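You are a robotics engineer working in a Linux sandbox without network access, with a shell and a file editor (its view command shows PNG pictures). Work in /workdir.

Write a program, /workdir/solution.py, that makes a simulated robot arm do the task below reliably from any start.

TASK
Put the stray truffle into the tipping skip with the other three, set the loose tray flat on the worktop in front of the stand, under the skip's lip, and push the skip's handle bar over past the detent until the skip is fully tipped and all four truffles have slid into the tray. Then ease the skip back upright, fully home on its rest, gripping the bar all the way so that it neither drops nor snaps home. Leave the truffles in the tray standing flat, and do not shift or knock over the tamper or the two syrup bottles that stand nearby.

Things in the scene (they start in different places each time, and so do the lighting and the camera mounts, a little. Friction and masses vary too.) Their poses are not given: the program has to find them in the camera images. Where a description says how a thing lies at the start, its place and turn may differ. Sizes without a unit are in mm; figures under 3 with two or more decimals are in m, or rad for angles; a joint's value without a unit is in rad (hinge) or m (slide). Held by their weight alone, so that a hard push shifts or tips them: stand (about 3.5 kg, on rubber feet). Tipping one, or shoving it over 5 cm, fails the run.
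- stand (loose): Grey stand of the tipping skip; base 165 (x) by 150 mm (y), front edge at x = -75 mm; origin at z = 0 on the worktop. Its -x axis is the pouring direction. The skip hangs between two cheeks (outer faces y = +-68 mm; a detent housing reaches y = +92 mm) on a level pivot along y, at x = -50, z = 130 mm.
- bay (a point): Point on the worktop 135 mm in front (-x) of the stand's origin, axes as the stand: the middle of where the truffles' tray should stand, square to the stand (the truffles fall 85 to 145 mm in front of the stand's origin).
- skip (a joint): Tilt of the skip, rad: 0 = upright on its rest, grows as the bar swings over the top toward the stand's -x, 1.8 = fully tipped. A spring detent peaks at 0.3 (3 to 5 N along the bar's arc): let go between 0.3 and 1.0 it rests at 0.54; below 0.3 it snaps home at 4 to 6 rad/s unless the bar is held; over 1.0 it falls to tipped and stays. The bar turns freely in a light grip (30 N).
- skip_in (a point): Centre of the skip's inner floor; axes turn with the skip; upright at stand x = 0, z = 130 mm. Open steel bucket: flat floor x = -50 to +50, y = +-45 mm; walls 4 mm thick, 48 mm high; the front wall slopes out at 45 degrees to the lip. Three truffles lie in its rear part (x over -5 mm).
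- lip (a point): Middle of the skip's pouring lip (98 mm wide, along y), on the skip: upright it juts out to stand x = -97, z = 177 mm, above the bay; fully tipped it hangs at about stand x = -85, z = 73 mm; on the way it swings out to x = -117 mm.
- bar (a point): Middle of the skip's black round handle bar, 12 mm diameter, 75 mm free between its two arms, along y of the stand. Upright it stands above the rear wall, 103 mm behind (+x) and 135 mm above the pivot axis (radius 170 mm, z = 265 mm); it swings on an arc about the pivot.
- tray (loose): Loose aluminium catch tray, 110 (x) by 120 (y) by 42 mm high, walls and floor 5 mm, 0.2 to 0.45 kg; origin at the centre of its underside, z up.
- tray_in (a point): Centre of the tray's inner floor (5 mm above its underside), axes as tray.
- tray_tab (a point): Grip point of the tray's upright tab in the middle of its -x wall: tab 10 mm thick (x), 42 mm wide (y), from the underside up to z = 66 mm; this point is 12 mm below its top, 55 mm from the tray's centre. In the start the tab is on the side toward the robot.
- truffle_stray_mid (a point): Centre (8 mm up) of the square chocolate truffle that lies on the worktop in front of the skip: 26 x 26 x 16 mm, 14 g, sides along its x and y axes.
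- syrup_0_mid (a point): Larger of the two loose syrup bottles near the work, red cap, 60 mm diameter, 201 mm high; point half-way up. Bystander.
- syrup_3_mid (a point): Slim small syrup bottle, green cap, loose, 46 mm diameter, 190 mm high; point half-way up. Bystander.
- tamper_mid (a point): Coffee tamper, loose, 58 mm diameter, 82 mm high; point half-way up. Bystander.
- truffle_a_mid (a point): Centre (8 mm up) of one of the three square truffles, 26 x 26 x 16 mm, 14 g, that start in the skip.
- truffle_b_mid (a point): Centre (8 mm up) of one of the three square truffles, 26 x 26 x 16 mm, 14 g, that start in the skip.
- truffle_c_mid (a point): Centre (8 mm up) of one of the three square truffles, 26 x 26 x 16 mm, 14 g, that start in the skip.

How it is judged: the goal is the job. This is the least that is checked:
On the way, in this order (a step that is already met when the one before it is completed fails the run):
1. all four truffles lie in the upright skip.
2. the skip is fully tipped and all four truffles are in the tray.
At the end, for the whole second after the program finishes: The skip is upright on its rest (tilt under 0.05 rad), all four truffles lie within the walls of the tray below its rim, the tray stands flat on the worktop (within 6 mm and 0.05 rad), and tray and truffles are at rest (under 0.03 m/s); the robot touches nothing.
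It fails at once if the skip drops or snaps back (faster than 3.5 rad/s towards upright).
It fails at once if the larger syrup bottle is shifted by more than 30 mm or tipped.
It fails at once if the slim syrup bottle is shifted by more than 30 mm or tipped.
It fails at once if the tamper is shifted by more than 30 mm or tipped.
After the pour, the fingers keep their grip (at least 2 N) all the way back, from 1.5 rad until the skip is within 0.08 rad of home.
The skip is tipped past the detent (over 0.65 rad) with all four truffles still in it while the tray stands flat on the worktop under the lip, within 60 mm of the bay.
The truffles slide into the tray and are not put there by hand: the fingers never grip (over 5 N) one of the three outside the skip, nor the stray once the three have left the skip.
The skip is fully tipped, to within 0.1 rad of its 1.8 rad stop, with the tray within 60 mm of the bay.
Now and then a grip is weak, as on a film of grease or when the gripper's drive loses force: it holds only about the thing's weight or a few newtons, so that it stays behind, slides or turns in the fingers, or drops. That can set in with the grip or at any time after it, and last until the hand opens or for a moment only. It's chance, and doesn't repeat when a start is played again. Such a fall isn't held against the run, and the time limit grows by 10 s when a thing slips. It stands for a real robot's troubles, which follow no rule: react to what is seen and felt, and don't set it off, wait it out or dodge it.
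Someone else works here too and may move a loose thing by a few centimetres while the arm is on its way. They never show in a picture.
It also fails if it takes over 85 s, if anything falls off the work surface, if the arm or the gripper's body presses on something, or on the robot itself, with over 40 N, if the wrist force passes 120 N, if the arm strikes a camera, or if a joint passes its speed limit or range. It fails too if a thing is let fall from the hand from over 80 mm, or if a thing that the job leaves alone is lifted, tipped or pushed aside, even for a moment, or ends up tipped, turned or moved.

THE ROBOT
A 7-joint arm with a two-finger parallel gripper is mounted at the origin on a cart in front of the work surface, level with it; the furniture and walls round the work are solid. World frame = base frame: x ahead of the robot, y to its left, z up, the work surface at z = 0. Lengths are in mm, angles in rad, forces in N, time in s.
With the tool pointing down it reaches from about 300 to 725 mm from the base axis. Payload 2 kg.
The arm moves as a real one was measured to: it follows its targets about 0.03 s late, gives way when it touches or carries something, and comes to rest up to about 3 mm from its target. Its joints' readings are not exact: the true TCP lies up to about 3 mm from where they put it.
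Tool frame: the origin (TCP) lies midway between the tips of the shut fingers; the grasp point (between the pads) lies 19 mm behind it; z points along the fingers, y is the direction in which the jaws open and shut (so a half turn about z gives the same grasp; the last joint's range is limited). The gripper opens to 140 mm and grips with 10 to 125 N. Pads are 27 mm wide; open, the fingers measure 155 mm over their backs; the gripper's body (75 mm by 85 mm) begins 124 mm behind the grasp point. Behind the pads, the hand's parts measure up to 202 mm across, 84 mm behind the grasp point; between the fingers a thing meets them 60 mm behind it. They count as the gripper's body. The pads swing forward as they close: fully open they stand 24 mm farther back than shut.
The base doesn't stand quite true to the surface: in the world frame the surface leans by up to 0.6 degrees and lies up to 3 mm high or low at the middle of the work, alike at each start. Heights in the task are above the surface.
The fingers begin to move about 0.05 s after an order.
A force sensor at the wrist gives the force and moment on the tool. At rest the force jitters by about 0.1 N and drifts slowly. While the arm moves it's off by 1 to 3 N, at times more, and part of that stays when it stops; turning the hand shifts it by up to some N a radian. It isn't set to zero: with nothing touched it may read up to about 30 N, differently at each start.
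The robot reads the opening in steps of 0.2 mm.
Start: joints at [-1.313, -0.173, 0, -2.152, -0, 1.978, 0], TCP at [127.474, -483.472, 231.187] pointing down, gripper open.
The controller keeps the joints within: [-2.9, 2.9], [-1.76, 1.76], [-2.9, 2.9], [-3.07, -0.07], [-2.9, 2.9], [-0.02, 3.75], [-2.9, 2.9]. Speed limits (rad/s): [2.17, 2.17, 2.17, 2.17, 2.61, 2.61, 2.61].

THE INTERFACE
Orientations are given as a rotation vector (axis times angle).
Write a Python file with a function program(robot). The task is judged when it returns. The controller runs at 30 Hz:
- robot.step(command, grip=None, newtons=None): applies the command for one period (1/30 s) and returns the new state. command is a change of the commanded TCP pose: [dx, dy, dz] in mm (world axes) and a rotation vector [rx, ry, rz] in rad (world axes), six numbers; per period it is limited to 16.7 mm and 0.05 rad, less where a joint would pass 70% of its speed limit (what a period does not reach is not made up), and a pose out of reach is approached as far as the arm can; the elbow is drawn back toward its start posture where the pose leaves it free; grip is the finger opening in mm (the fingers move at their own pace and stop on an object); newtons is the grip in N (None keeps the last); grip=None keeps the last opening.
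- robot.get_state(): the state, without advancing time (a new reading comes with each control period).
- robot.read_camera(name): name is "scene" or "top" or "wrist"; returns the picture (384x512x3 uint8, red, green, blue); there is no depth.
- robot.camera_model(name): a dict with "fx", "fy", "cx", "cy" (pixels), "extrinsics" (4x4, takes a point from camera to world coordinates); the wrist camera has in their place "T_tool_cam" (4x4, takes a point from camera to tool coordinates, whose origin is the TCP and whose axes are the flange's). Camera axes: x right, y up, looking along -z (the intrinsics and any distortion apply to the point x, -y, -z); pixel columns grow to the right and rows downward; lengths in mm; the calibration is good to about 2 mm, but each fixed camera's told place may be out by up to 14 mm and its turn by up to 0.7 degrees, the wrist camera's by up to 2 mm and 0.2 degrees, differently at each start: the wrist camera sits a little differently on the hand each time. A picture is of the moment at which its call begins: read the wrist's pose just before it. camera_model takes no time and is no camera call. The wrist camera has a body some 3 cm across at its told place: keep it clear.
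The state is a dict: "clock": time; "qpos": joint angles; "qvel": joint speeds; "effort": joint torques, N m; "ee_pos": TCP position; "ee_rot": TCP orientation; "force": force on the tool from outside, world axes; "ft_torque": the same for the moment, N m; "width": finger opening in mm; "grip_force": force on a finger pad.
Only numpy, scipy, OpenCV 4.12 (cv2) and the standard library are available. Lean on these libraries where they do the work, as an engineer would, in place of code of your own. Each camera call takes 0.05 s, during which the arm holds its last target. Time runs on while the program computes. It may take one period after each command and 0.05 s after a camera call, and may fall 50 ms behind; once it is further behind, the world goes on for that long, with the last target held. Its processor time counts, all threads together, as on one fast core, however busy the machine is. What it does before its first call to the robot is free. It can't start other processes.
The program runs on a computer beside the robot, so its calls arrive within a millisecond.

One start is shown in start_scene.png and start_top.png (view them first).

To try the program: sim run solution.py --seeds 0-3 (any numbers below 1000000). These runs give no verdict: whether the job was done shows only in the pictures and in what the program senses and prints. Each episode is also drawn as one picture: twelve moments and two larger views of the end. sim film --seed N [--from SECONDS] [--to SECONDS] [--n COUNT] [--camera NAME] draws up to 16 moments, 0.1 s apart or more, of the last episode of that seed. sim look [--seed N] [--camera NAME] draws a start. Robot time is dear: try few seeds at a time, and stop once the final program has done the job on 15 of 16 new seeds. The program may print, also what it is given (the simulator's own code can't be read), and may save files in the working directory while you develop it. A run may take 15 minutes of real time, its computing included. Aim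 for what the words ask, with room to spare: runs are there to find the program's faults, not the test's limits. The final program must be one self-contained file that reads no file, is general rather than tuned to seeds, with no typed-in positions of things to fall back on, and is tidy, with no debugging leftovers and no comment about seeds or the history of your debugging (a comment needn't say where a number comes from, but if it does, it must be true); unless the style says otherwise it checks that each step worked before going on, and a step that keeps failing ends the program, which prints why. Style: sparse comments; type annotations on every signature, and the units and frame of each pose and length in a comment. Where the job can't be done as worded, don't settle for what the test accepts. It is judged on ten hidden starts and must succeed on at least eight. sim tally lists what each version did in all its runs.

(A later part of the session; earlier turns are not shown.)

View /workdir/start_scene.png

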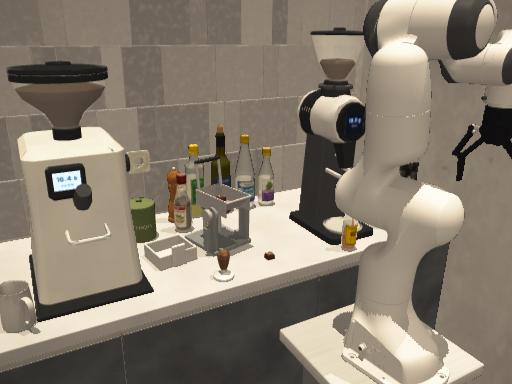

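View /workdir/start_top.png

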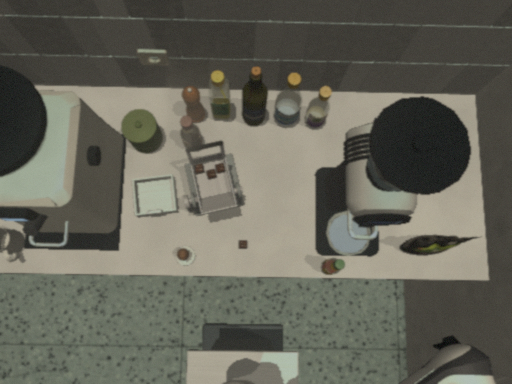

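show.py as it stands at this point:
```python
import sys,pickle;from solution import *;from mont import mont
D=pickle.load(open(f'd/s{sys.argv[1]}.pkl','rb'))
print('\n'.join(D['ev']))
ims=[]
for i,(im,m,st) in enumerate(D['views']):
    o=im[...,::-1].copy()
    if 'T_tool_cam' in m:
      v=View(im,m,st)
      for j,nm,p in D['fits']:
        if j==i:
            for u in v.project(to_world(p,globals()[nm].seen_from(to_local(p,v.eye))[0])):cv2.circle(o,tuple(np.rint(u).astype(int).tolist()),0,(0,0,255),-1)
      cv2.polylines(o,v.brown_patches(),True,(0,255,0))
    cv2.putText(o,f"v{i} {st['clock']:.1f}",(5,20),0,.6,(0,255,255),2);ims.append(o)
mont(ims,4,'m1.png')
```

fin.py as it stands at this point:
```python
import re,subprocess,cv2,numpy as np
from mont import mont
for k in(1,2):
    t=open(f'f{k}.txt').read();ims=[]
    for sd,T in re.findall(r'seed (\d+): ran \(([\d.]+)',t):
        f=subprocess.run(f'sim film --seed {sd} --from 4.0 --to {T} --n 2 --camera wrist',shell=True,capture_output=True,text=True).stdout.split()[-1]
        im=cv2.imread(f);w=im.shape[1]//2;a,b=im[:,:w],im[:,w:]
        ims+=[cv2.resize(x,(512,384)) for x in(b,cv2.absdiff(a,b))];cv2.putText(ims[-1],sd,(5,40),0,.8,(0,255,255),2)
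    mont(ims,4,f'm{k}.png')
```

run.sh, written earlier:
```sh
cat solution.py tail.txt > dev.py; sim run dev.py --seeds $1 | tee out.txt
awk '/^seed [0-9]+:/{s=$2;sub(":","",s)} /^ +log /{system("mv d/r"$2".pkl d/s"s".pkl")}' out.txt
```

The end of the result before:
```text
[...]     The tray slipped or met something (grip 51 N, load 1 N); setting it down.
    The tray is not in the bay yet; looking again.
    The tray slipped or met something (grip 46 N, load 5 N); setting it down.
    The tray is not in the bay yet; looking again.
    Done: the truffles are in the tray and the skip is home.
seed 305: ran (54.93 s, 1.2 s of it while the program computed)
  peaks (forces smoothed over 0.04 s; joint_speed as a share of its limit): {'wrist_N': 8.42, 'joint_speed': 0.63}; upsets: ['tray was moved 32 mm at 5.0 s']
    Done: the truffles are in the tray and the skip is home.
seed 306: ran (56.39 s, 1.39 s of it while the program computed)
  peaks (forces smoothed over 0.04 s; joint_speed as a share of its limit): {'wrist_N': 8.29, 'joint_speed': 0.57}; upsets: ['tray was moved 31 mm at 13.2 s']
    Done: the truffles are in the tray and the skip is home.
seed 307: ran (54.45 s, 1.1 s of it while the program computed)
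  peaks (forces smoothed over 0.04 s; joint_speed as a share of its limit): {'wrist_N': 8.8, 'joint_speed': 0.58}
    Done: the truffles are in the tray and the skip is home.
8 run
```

```bash
cd /workdir; cp $(ls pics/film_*_301.png|head -1) m3.png; bash run.sh 301; python3 show.py 301 | grep -E 'brown|choc|pick|lower'
```

View /workdir/m3.png

View /workdir/m1.png

```text
seed 301: ran (66.0 s, 1.35 s of it while the program computed)
  peaks (forces smoothed over 0.04 s; joint_speed as a share of its limit): {'wrist_N': 7.36, 'joint_speed': 0.68}; upsets: ['tray was moved 23 mm at 15.3 s']
  printed:
    The stray truffle is not yet seen in the skip; looking again.
    The tray slipped or met something (grip 56 N, load 2 N); setting it down.
    The tray is not in the bay yet; looking again.
    Stopped: not all the truffles landed in the tray.
    log 14022266
seed 301 drawn, picture: /workdir/pics/film_50_301.png
1 run
  3.8 brown_things ([([395.41, 163.77,   0.  ,   1.71])], [([397.21, 152.25,   0.  ,   0.01])])
  5.1 brown_things ([([395.31, 163.34,   0.  ,   0.03])], [([397.36, 152.43,   0.  ,  -0.03])])
  6.0 brown_things ([([428.55, -14.54,   0.  ,   0.56])], [([397.25, 153.39,   0.  ,   0.06])])
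  8.1 brown_things ([([429.29, -13.47,   0.  ,   0.56])], [])
  9.0 brown_things ([], [])
 10.1 lower (True, ([428.42, -14.85,   0.05]), ([-1.79, -0.29,  4.76]))
 11.7 pick_stray (0.0, ([-193.38,  -29.34,    0.  ]))
 15.7 lower (True, ([572.23,  63.51, 135.65]), ([-0.52,  0.09,  3.86]))
 18.4 chocolate_area 503.04842105263157
 19.8 brown_things ([], [])
 20.5 brown_things ([], [])
 22.0 brown_things ([], [])
 25.9 lower (True, ([543.5 , 318.04,  37.05]), ([-1.15, -0.77,  3.04]))
 27.9 brown_things ([], [])
 29.4 brown_things ([], [])
 38.5 lower (True, ([420.67,  22.72,  34.67]), ([-0.81, -0.92,  2.58]))
 40.9 brown_things ([], [([398.81, 155.79,   0.  ,   0.08])])
 64.3 brown_things ([([426.37,  59.83,   0.  ,   0.27]), ([446.58,  25.98,   0.  ,   1.15]), ([395.8 , 163.75,   0.  ,   0.02])], [([397.37, 152.53,   0.  ,  -0.03])])
 64.3 chocolate_area 0.0
 64.3 chocolate_area 816.2904162633107
```

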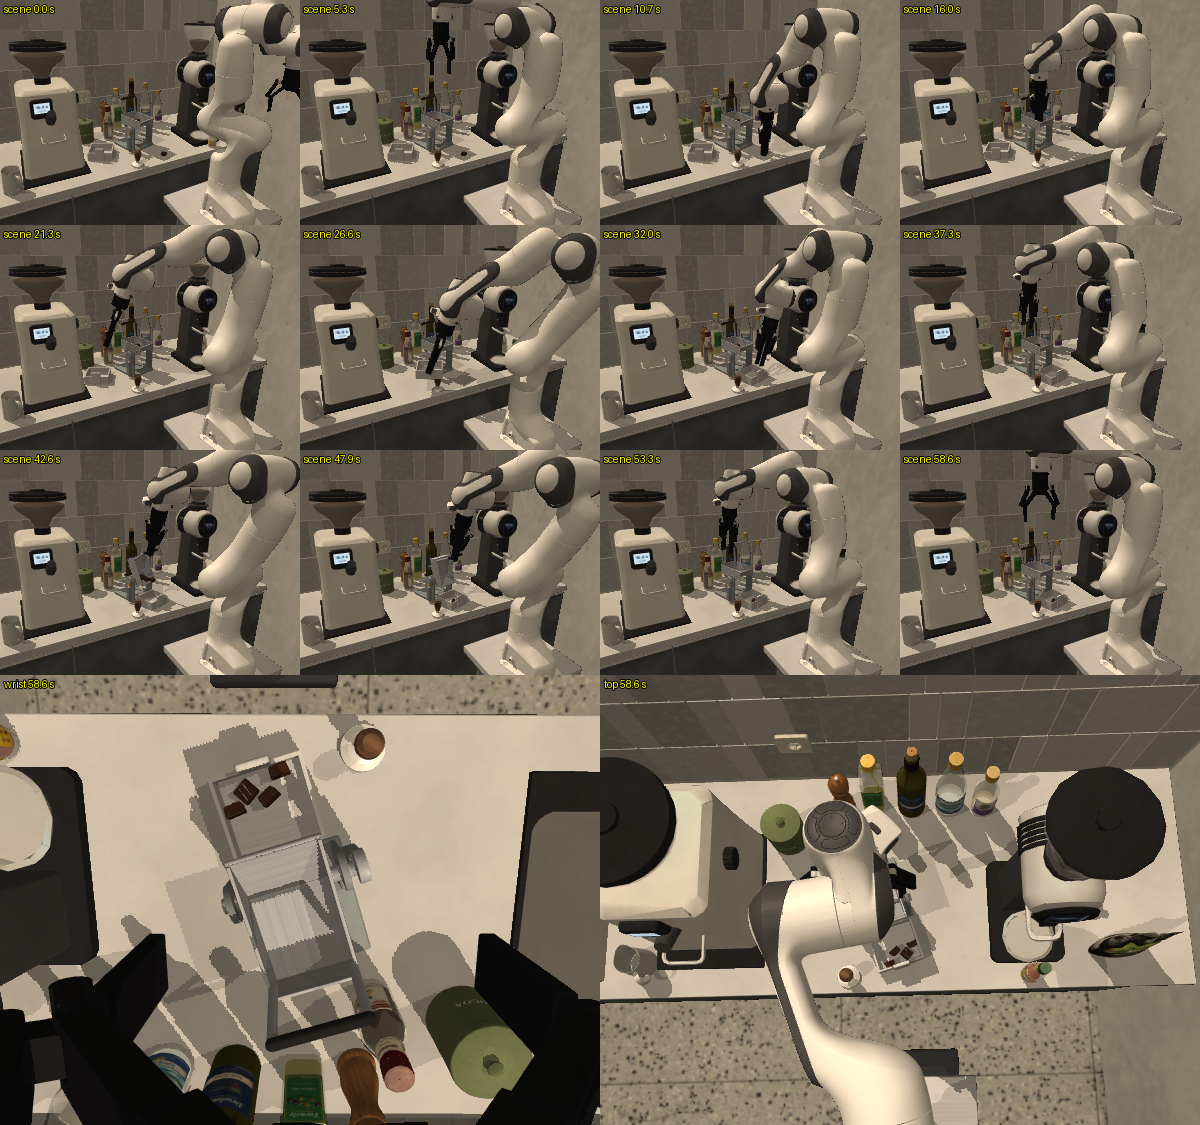

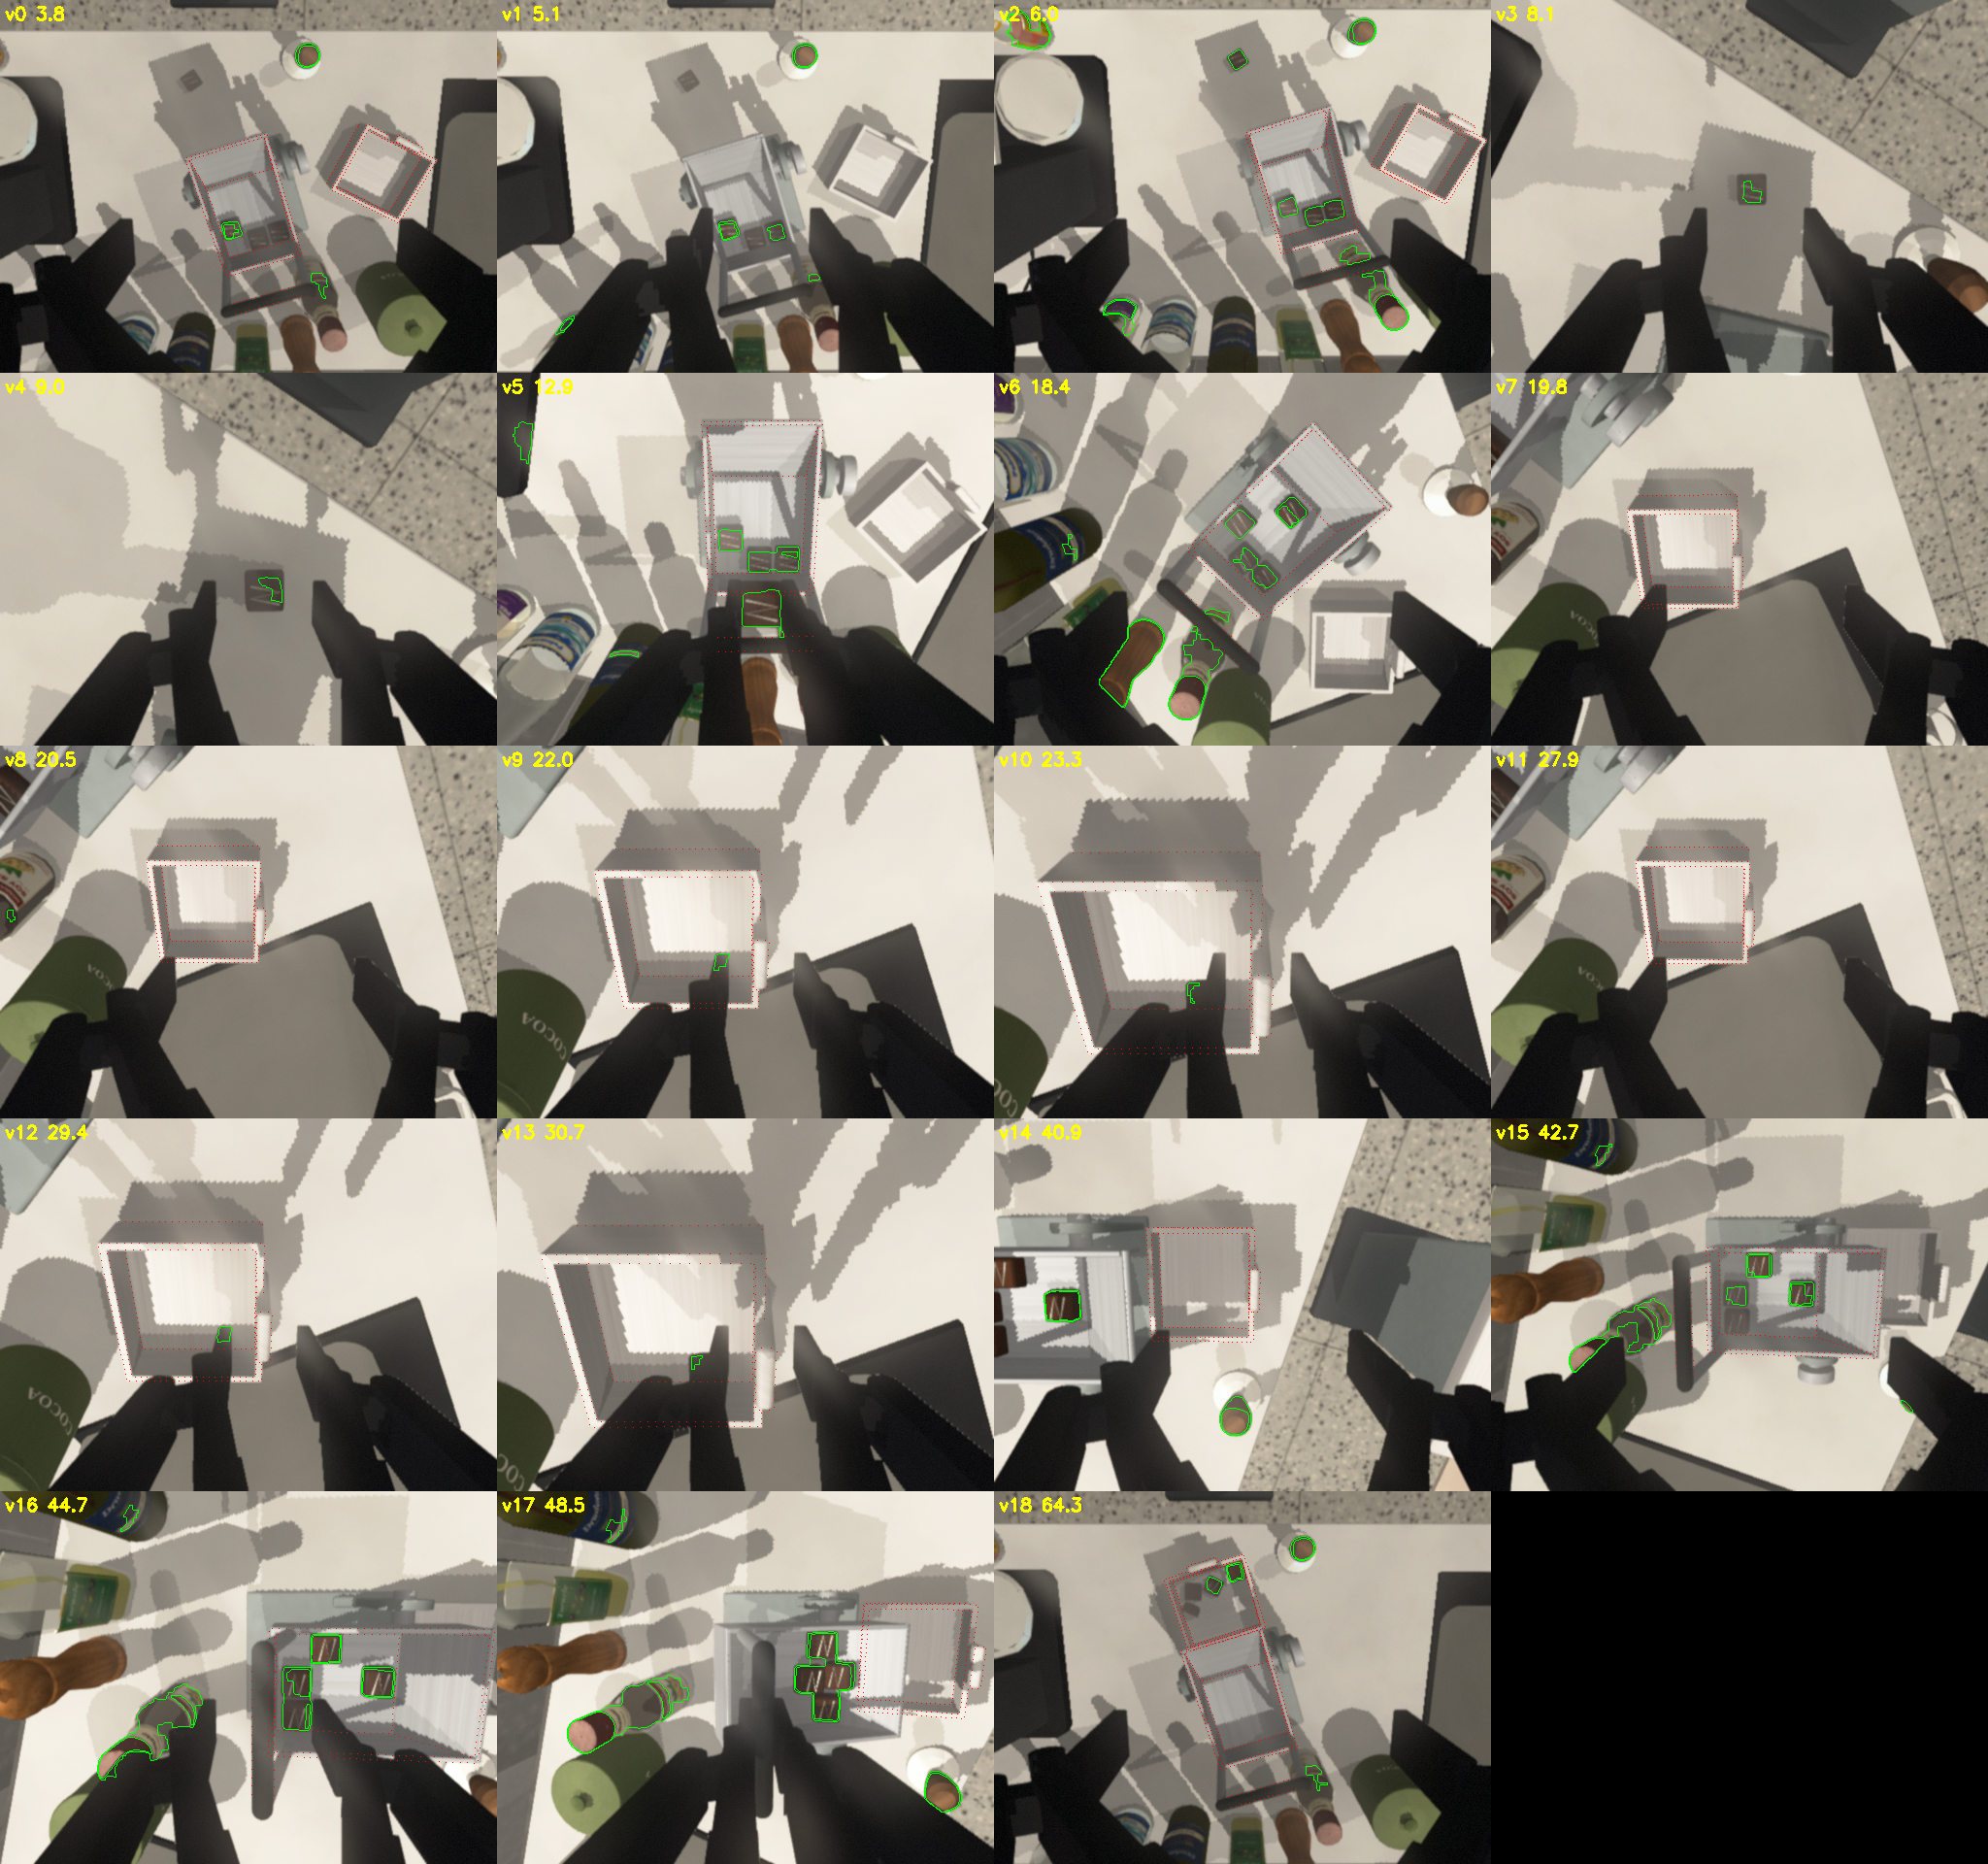

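```bash
cd /workdir; sim run solution.py --seeds 308-315 | tee f2.txt | grep -vE 'printed|drawn'; sed -i 's/seed 301: ran (58.56/seed 301: ran (66.0/' f1.txt; python3 fin.py; sim tally | tail -12
```

View /workdir/m1.png

View /workdir/m2.png

```text
seed 308: ran (62.65 s, 1.23 s of it while the program computed)
  peaks (forces smoothed over 0.04 s; joint_speed as a share of its limit): {'wrist_N': 8.08, 'joint_speed': 0.62}; upsets: ['tray was moved 21 mm at 17.3 s']
    The tray slipped or met something (grip 46 N, load 4 N); setting it down.
    The tray is not in the bay yet; looking again.
    Done: the truffles are in the tray and the skip is home.
seed 309: ran (54.63 s, 0.88 s of it while the program computed)
  peaks (forces smoothed over 0.04 s; joint_speed as a share of its limit): {'wrist_N': 7.06, 'joint_speed': 0.56}
    Done: the truffles are in the tray and the skip is home.
seed 310: ran (50.58 s, 0.89 s of it while the program computed)
  peaks (forces smoothed over 0.04 s; joint_speed as a share of its limit): {'wrist_N': 7.12, 'joint_speed': 0.57}
    Done: the truffles are in the tray and the skip is home.
seed 311: ran (53.24 s, 0.79 s of it while the program computed)
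  peaks (forces smoothed over 0.04 s; joint_speed as a share of its limit): {'wrist_N': 8.08, 'joint_speed': 0.58}
    Done: the truffles are in the tray and the skip is home.
seed 312: ran (56.29 s, 1.11 s of it while the program computed)
  peaks (forces smoothed over 0.04 s; joint_speed as a share of its limit): {'wrist_N': 8.36, 'joint_speed': 0.55}; upsets: ['tray was moved 31 mm at 5.5 s']
    The grip on the truffle gave out.
    The stray truffle is not yet seen in the skip; looking again.
    Done: the truffles are in the tray and the skip is home.
seed 313: ran (54.12 s, 1.02 s of it while the program computed)
  peaks (forces smoothed over 0.04 s; joint_speed as a share of its limit): {'wrist_N': 7.46, 'joint_speed': 0.57}; upsets: ['tray was moved 16 mm at 5.0 s']
    Done: the truffles are in the tray and the skip is home.
seed 314: ran (55.49 s, 1.12 s of it while the program computed)
  peaks (forces smoothed over 0.04 s; joint_speed as a share of its limit): {'wrist_N': 7.54, 'joint_speed': 0.62}; upsets: ['tray was moved 18 mm at 18.0 s']
    Done: the truffles are in the tray and the skip is home.
seed 315: ran (54.91 s, 1.09 s of it while the program computed)
  peaks (forces smoothed over 0.04 s; joint_speed as a share of its limit): {'wrist_N': 8.21, 'joint_speed': 0.6}
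    Done: the truffles are in the tray and the skip is home.
8 run
version 2, p1.py: 1 runs, on seeds 0; peak wrist force 4 N, highest fall 0 mm, largest shift of a thing to be left alone 0 mm
version 3, dev.py: 1 runs, on seeds 0; peak wrist force 7 N, highest fall 0 mm, largest shift of a thing to be left alone 0 mm
version 4, dev.py: 1 runs, on seeds 0; peak wrist force 19 N, highest fall 67 mm, largest shift of a thing to be left alone 0 mm
version 5, dev.py: 1 runs, on seeds 3; peak wrist force 23 N, highest fall 64 mm, largest shift of a thing to be left alone 54 mm
version 6, dev.py: 4 runs, on seeds 3,12,23,65; peak wrist force 16 N, highest fall 59 mm, largest shift of a thing to be left alone 0 mm
version 7, dev.py: 4 runs, on seeds 3,12,62,65; peak wrist force 29 N, highest fall 60 mm, largest shift of a thing to be left alone 0 mm
version 8, dev.py: 10 runs, on seeds 12,65,100-107; peak wrist force 9 N, highest fall 72 mm, largest shift of a thing to be left alone 0 mm
version 9, dev.py: 1 runs, on seeds 52; peak wrist force 8 N, highest fall 59 mm, largest shift of a thing to be left alone 0 mm
version 10, solution.py: 16 runs, on seeds 200-215; peak wrist force 13 N, highest fall 70 mm, largest shift of a thing to be left alone 0 mm
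version 11, dev.py: 1 runs, on seeds 211; peak wrist force 12 N, highest fall 66 mm, largest shift of a thing to be left alone 0 mm
version 12, solution.py as it stands: 16 runs, on seeds 300-315; peak wrist force 9 N, highest fall 74 mm, largest shift of a thing to be left alone 0 mm
version 13, dev.py: 1 runs, on seeds 301; peak wrist force 7 N, highest fall 65 mm, largest shift of a thing to be left alone 0 mm
```

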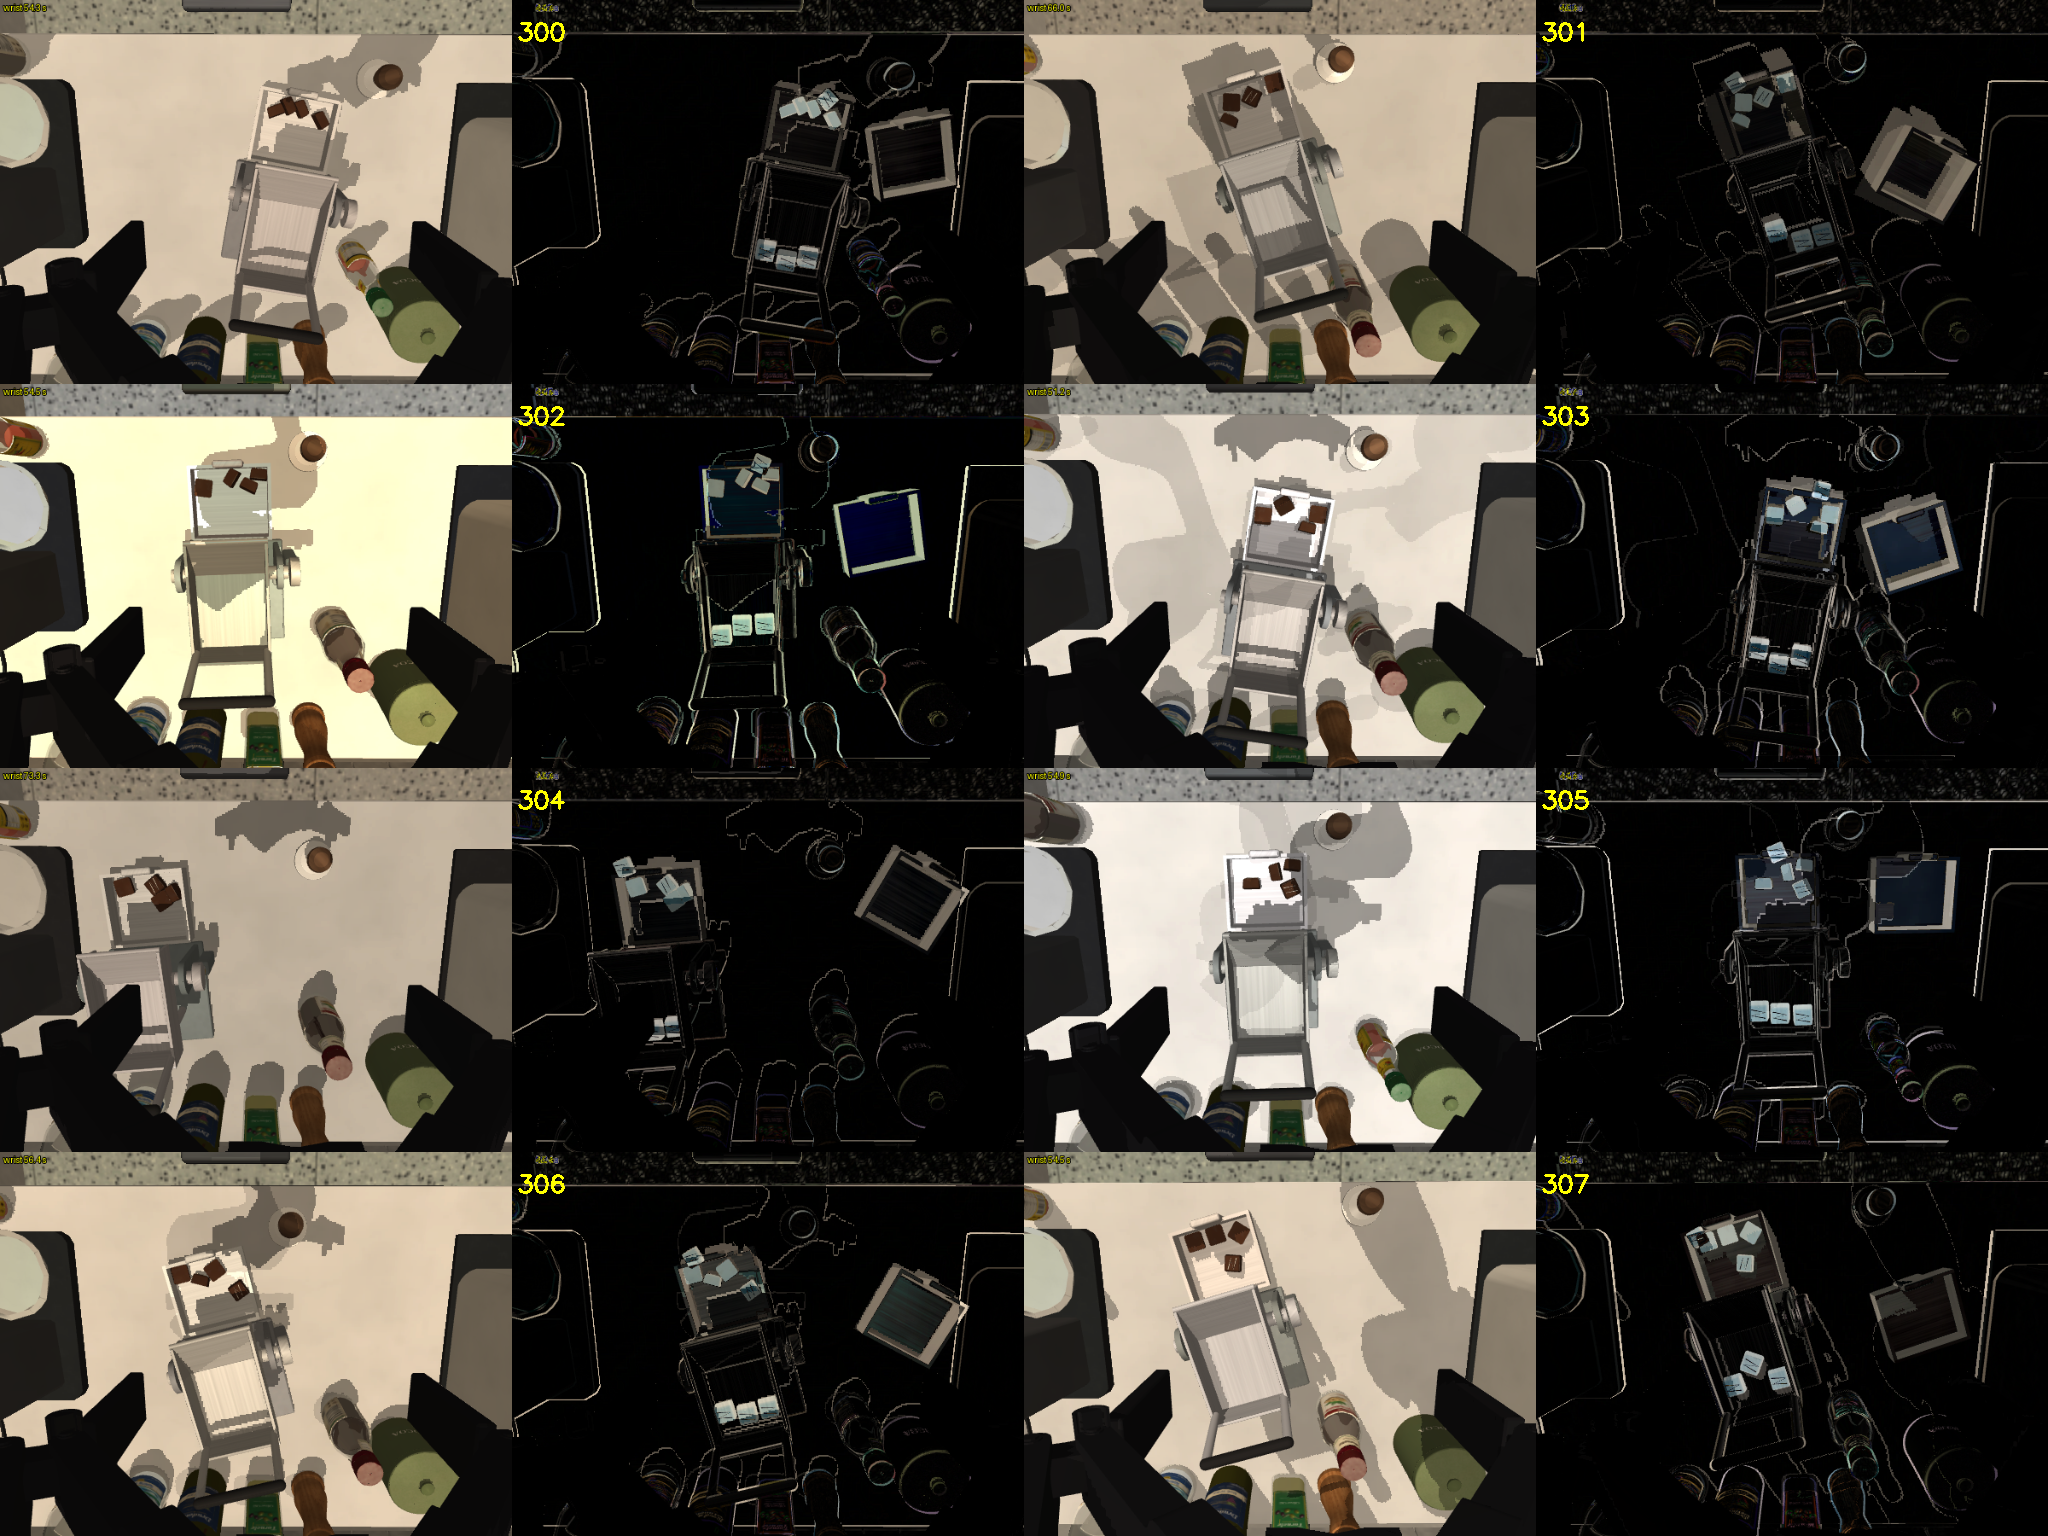

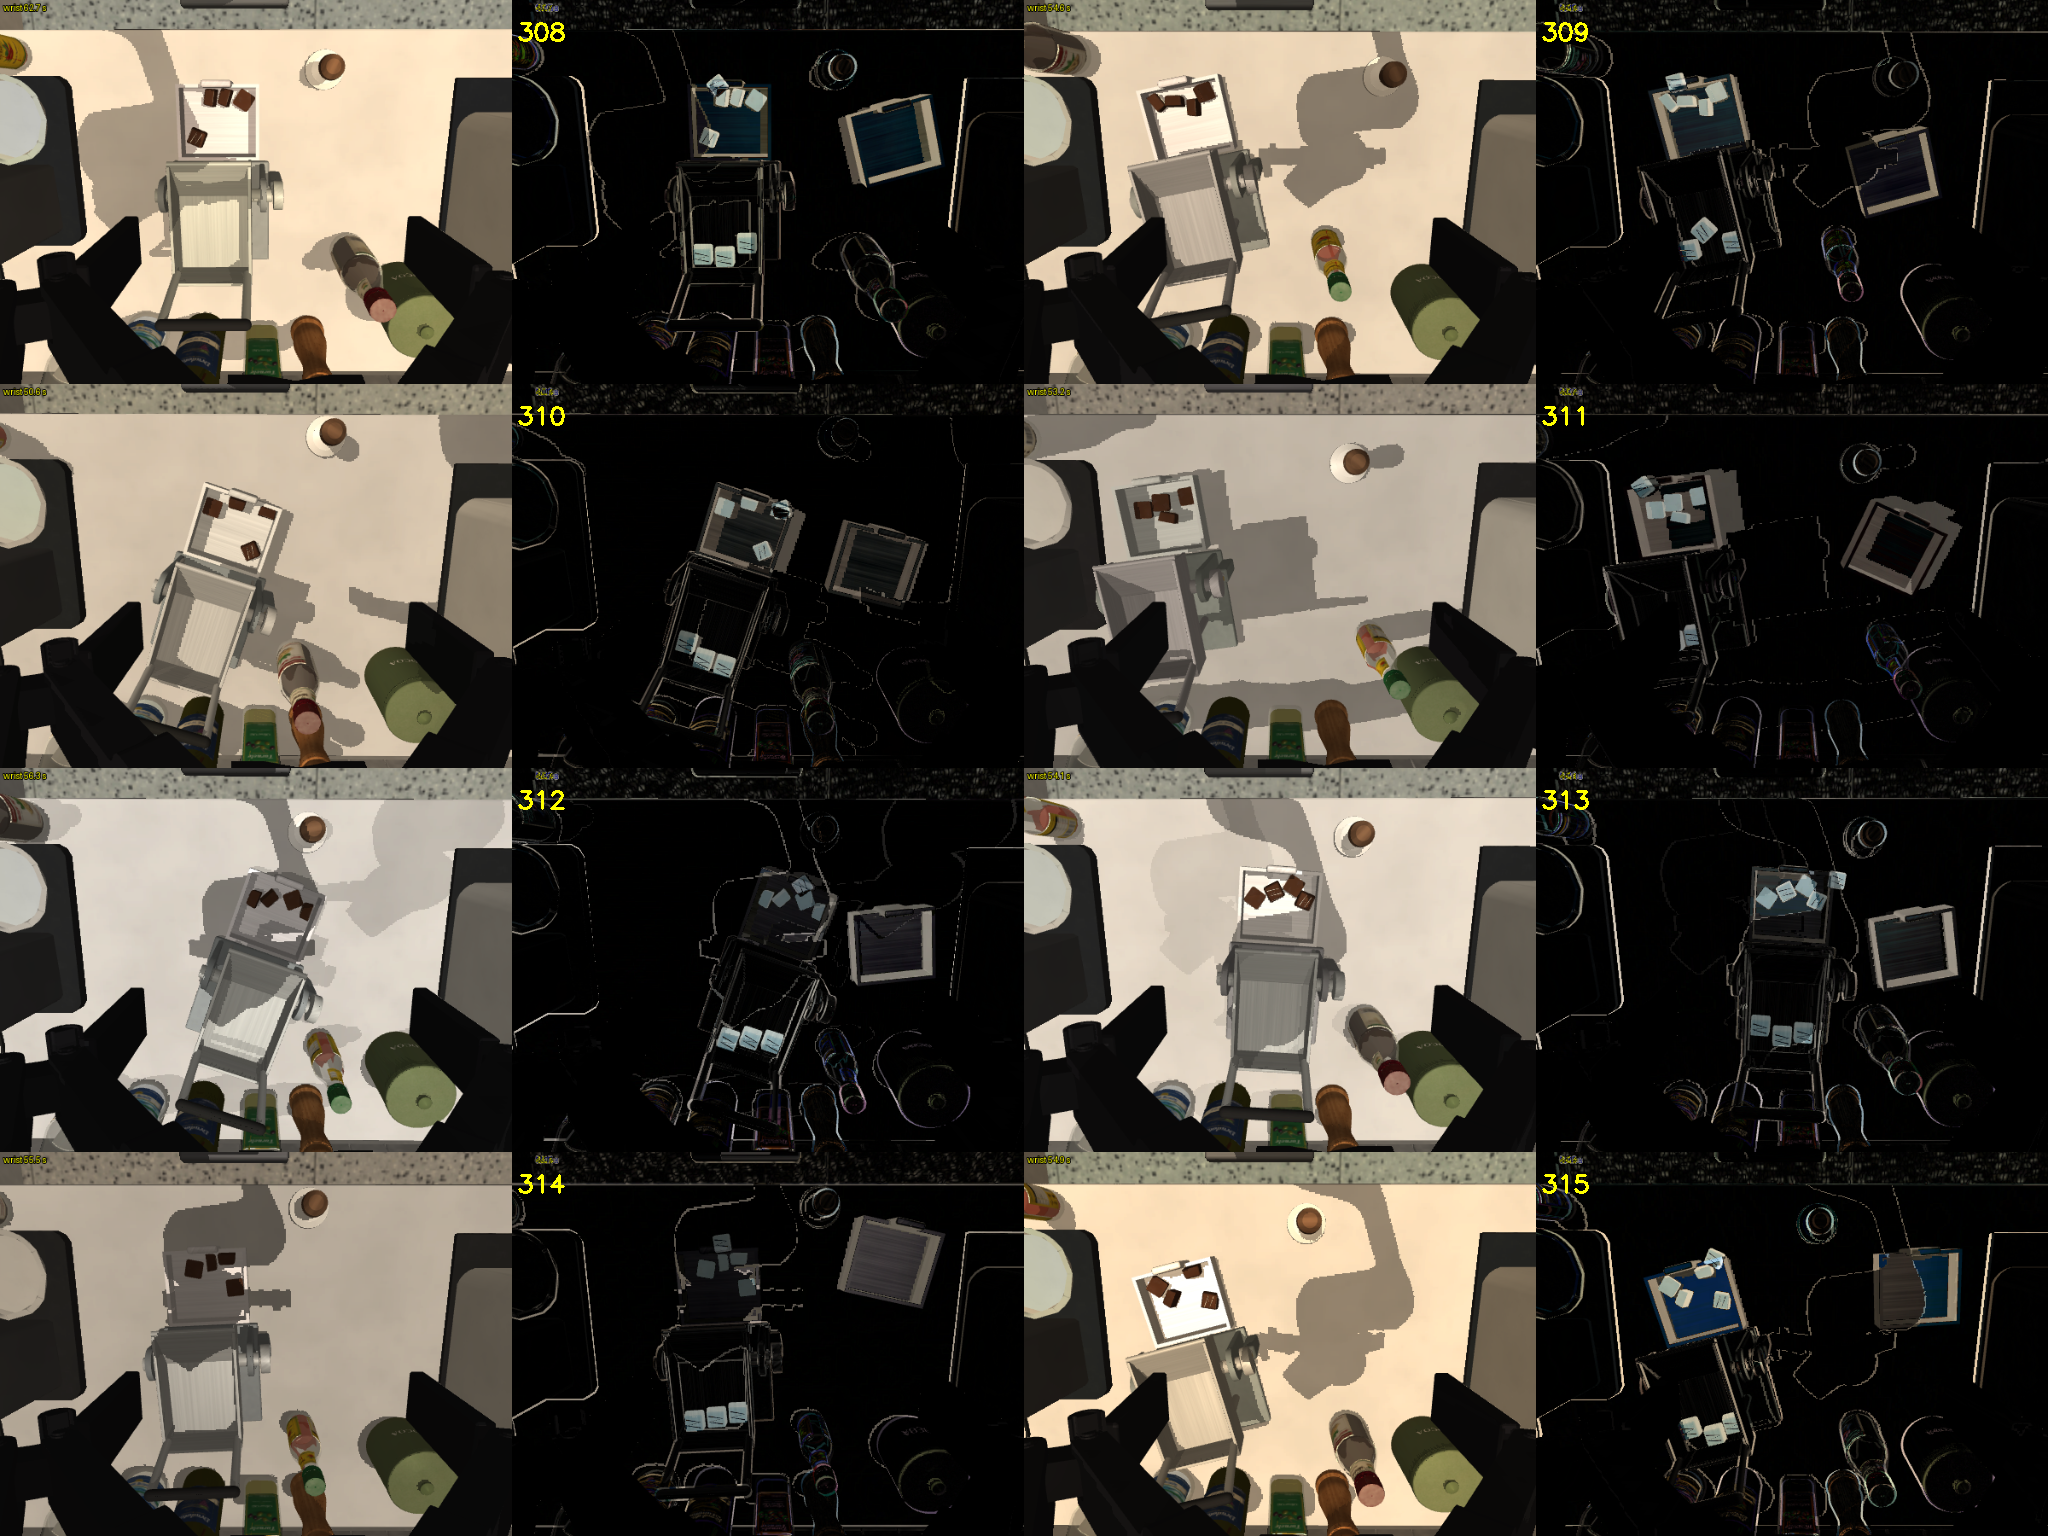

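```bash
cd /workdir; a=$(sim film --seed 304 --from 73 --to 73.3 --n 1 --camera wrist|awk '{print $NF}'); b=$(sim film --seed 304 --from 73 --to 73.3 --n 1 --camera scene|awk '{print $NF}'); python3 -c "
import cv2,numpy as np
o=[]
for f,(x,y) in(('$a',(.29,.35)),('$b',(.54,.66))):
    im=cv2.imread(f);h,w=im.shape[:2];c=cv2.getRectSubPix(im,(w//4,w//4),(x*w,y*h));o.append((255*(cv2.resize(c,(700,700),interpolation=2)/255)**.6).astype('uint8'))
cv2.imwrite('m3.png',np.hstack(o))"; grep -nE 'LOG|seed|open\(|pickle' solution.py
```

View /workdir/m3.png

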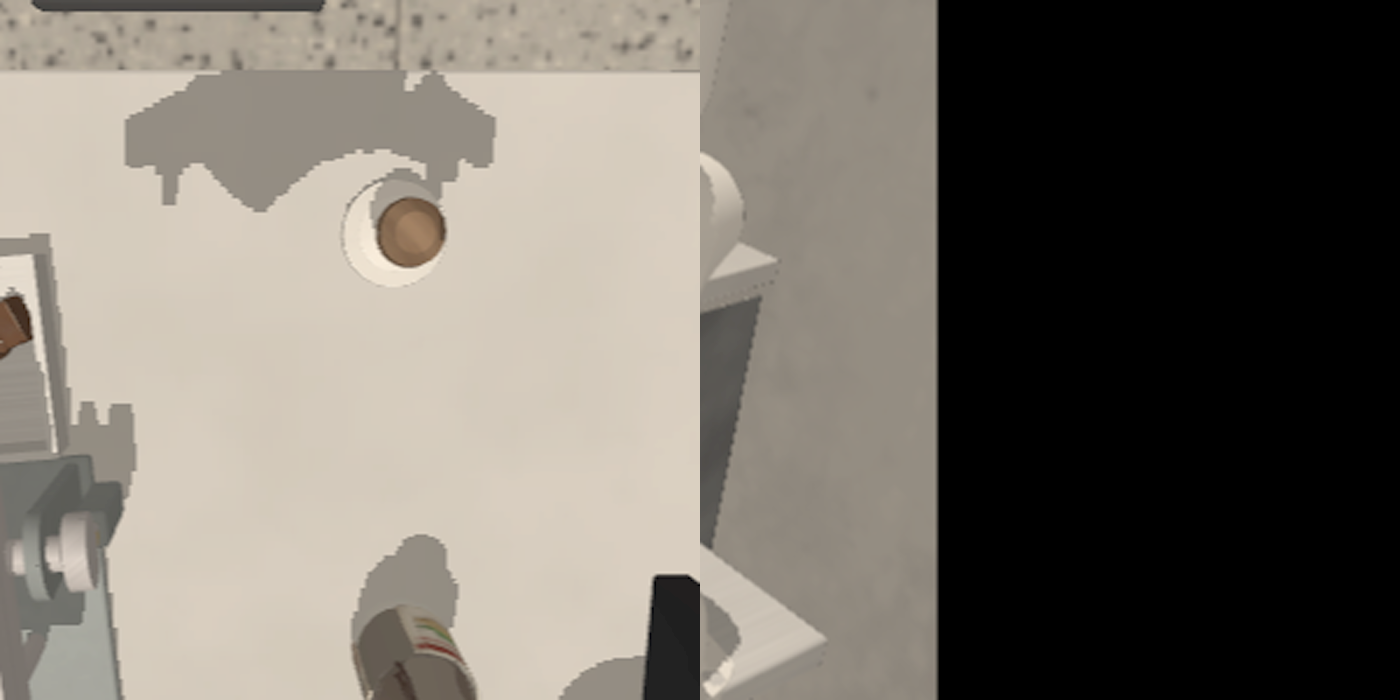

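```bash
cd /workdir; set -- $(ls -t pics/part_*_304.png|head -2); python3 -c "
import cv2,numpy as np
o=[]
for f,p,k in(('$2',(175,155),130),('$1',(340,280),200)):
    c=cv2.getRectSubPix(cv2.imread(f),(k,k),p);o.append((255*(cv2.resize(c,(700,700),interpolation=2)/255)**.6).astype('uint8'))
cv2.imwrite('m3.png',np.hstack(o))"
```

View /workdir/m3.png

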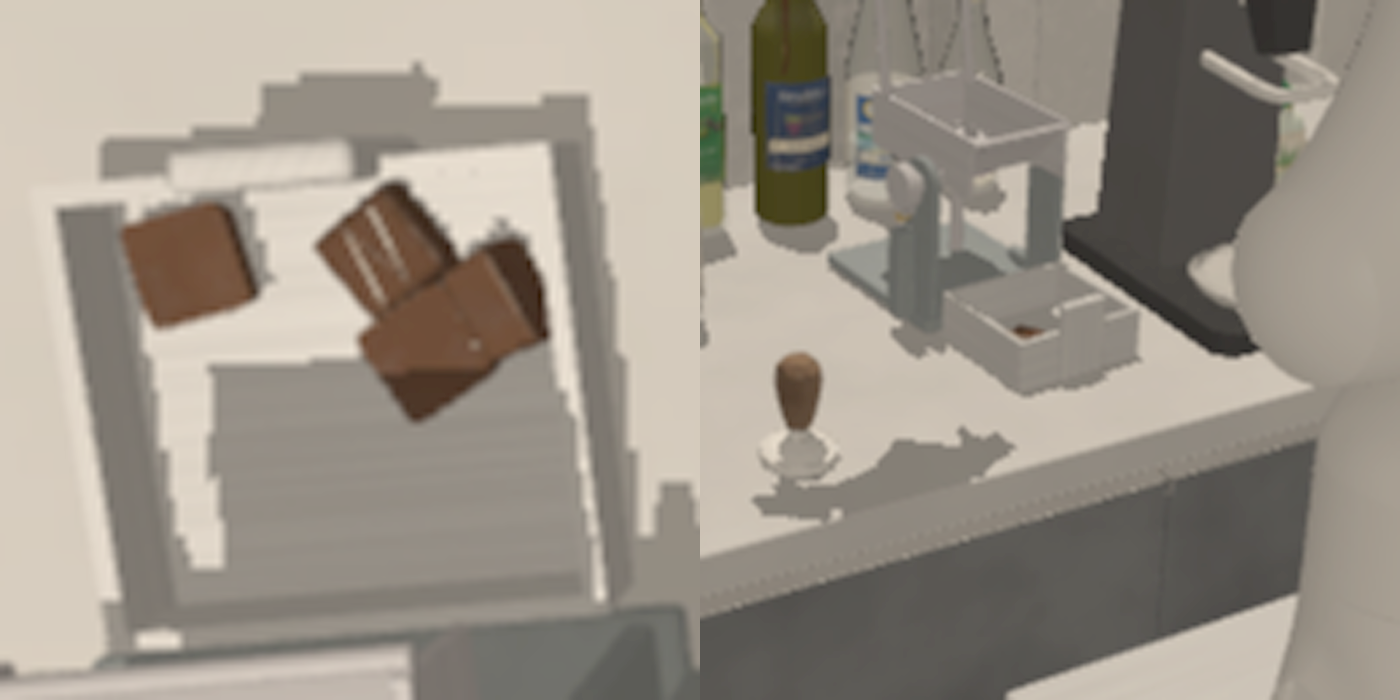

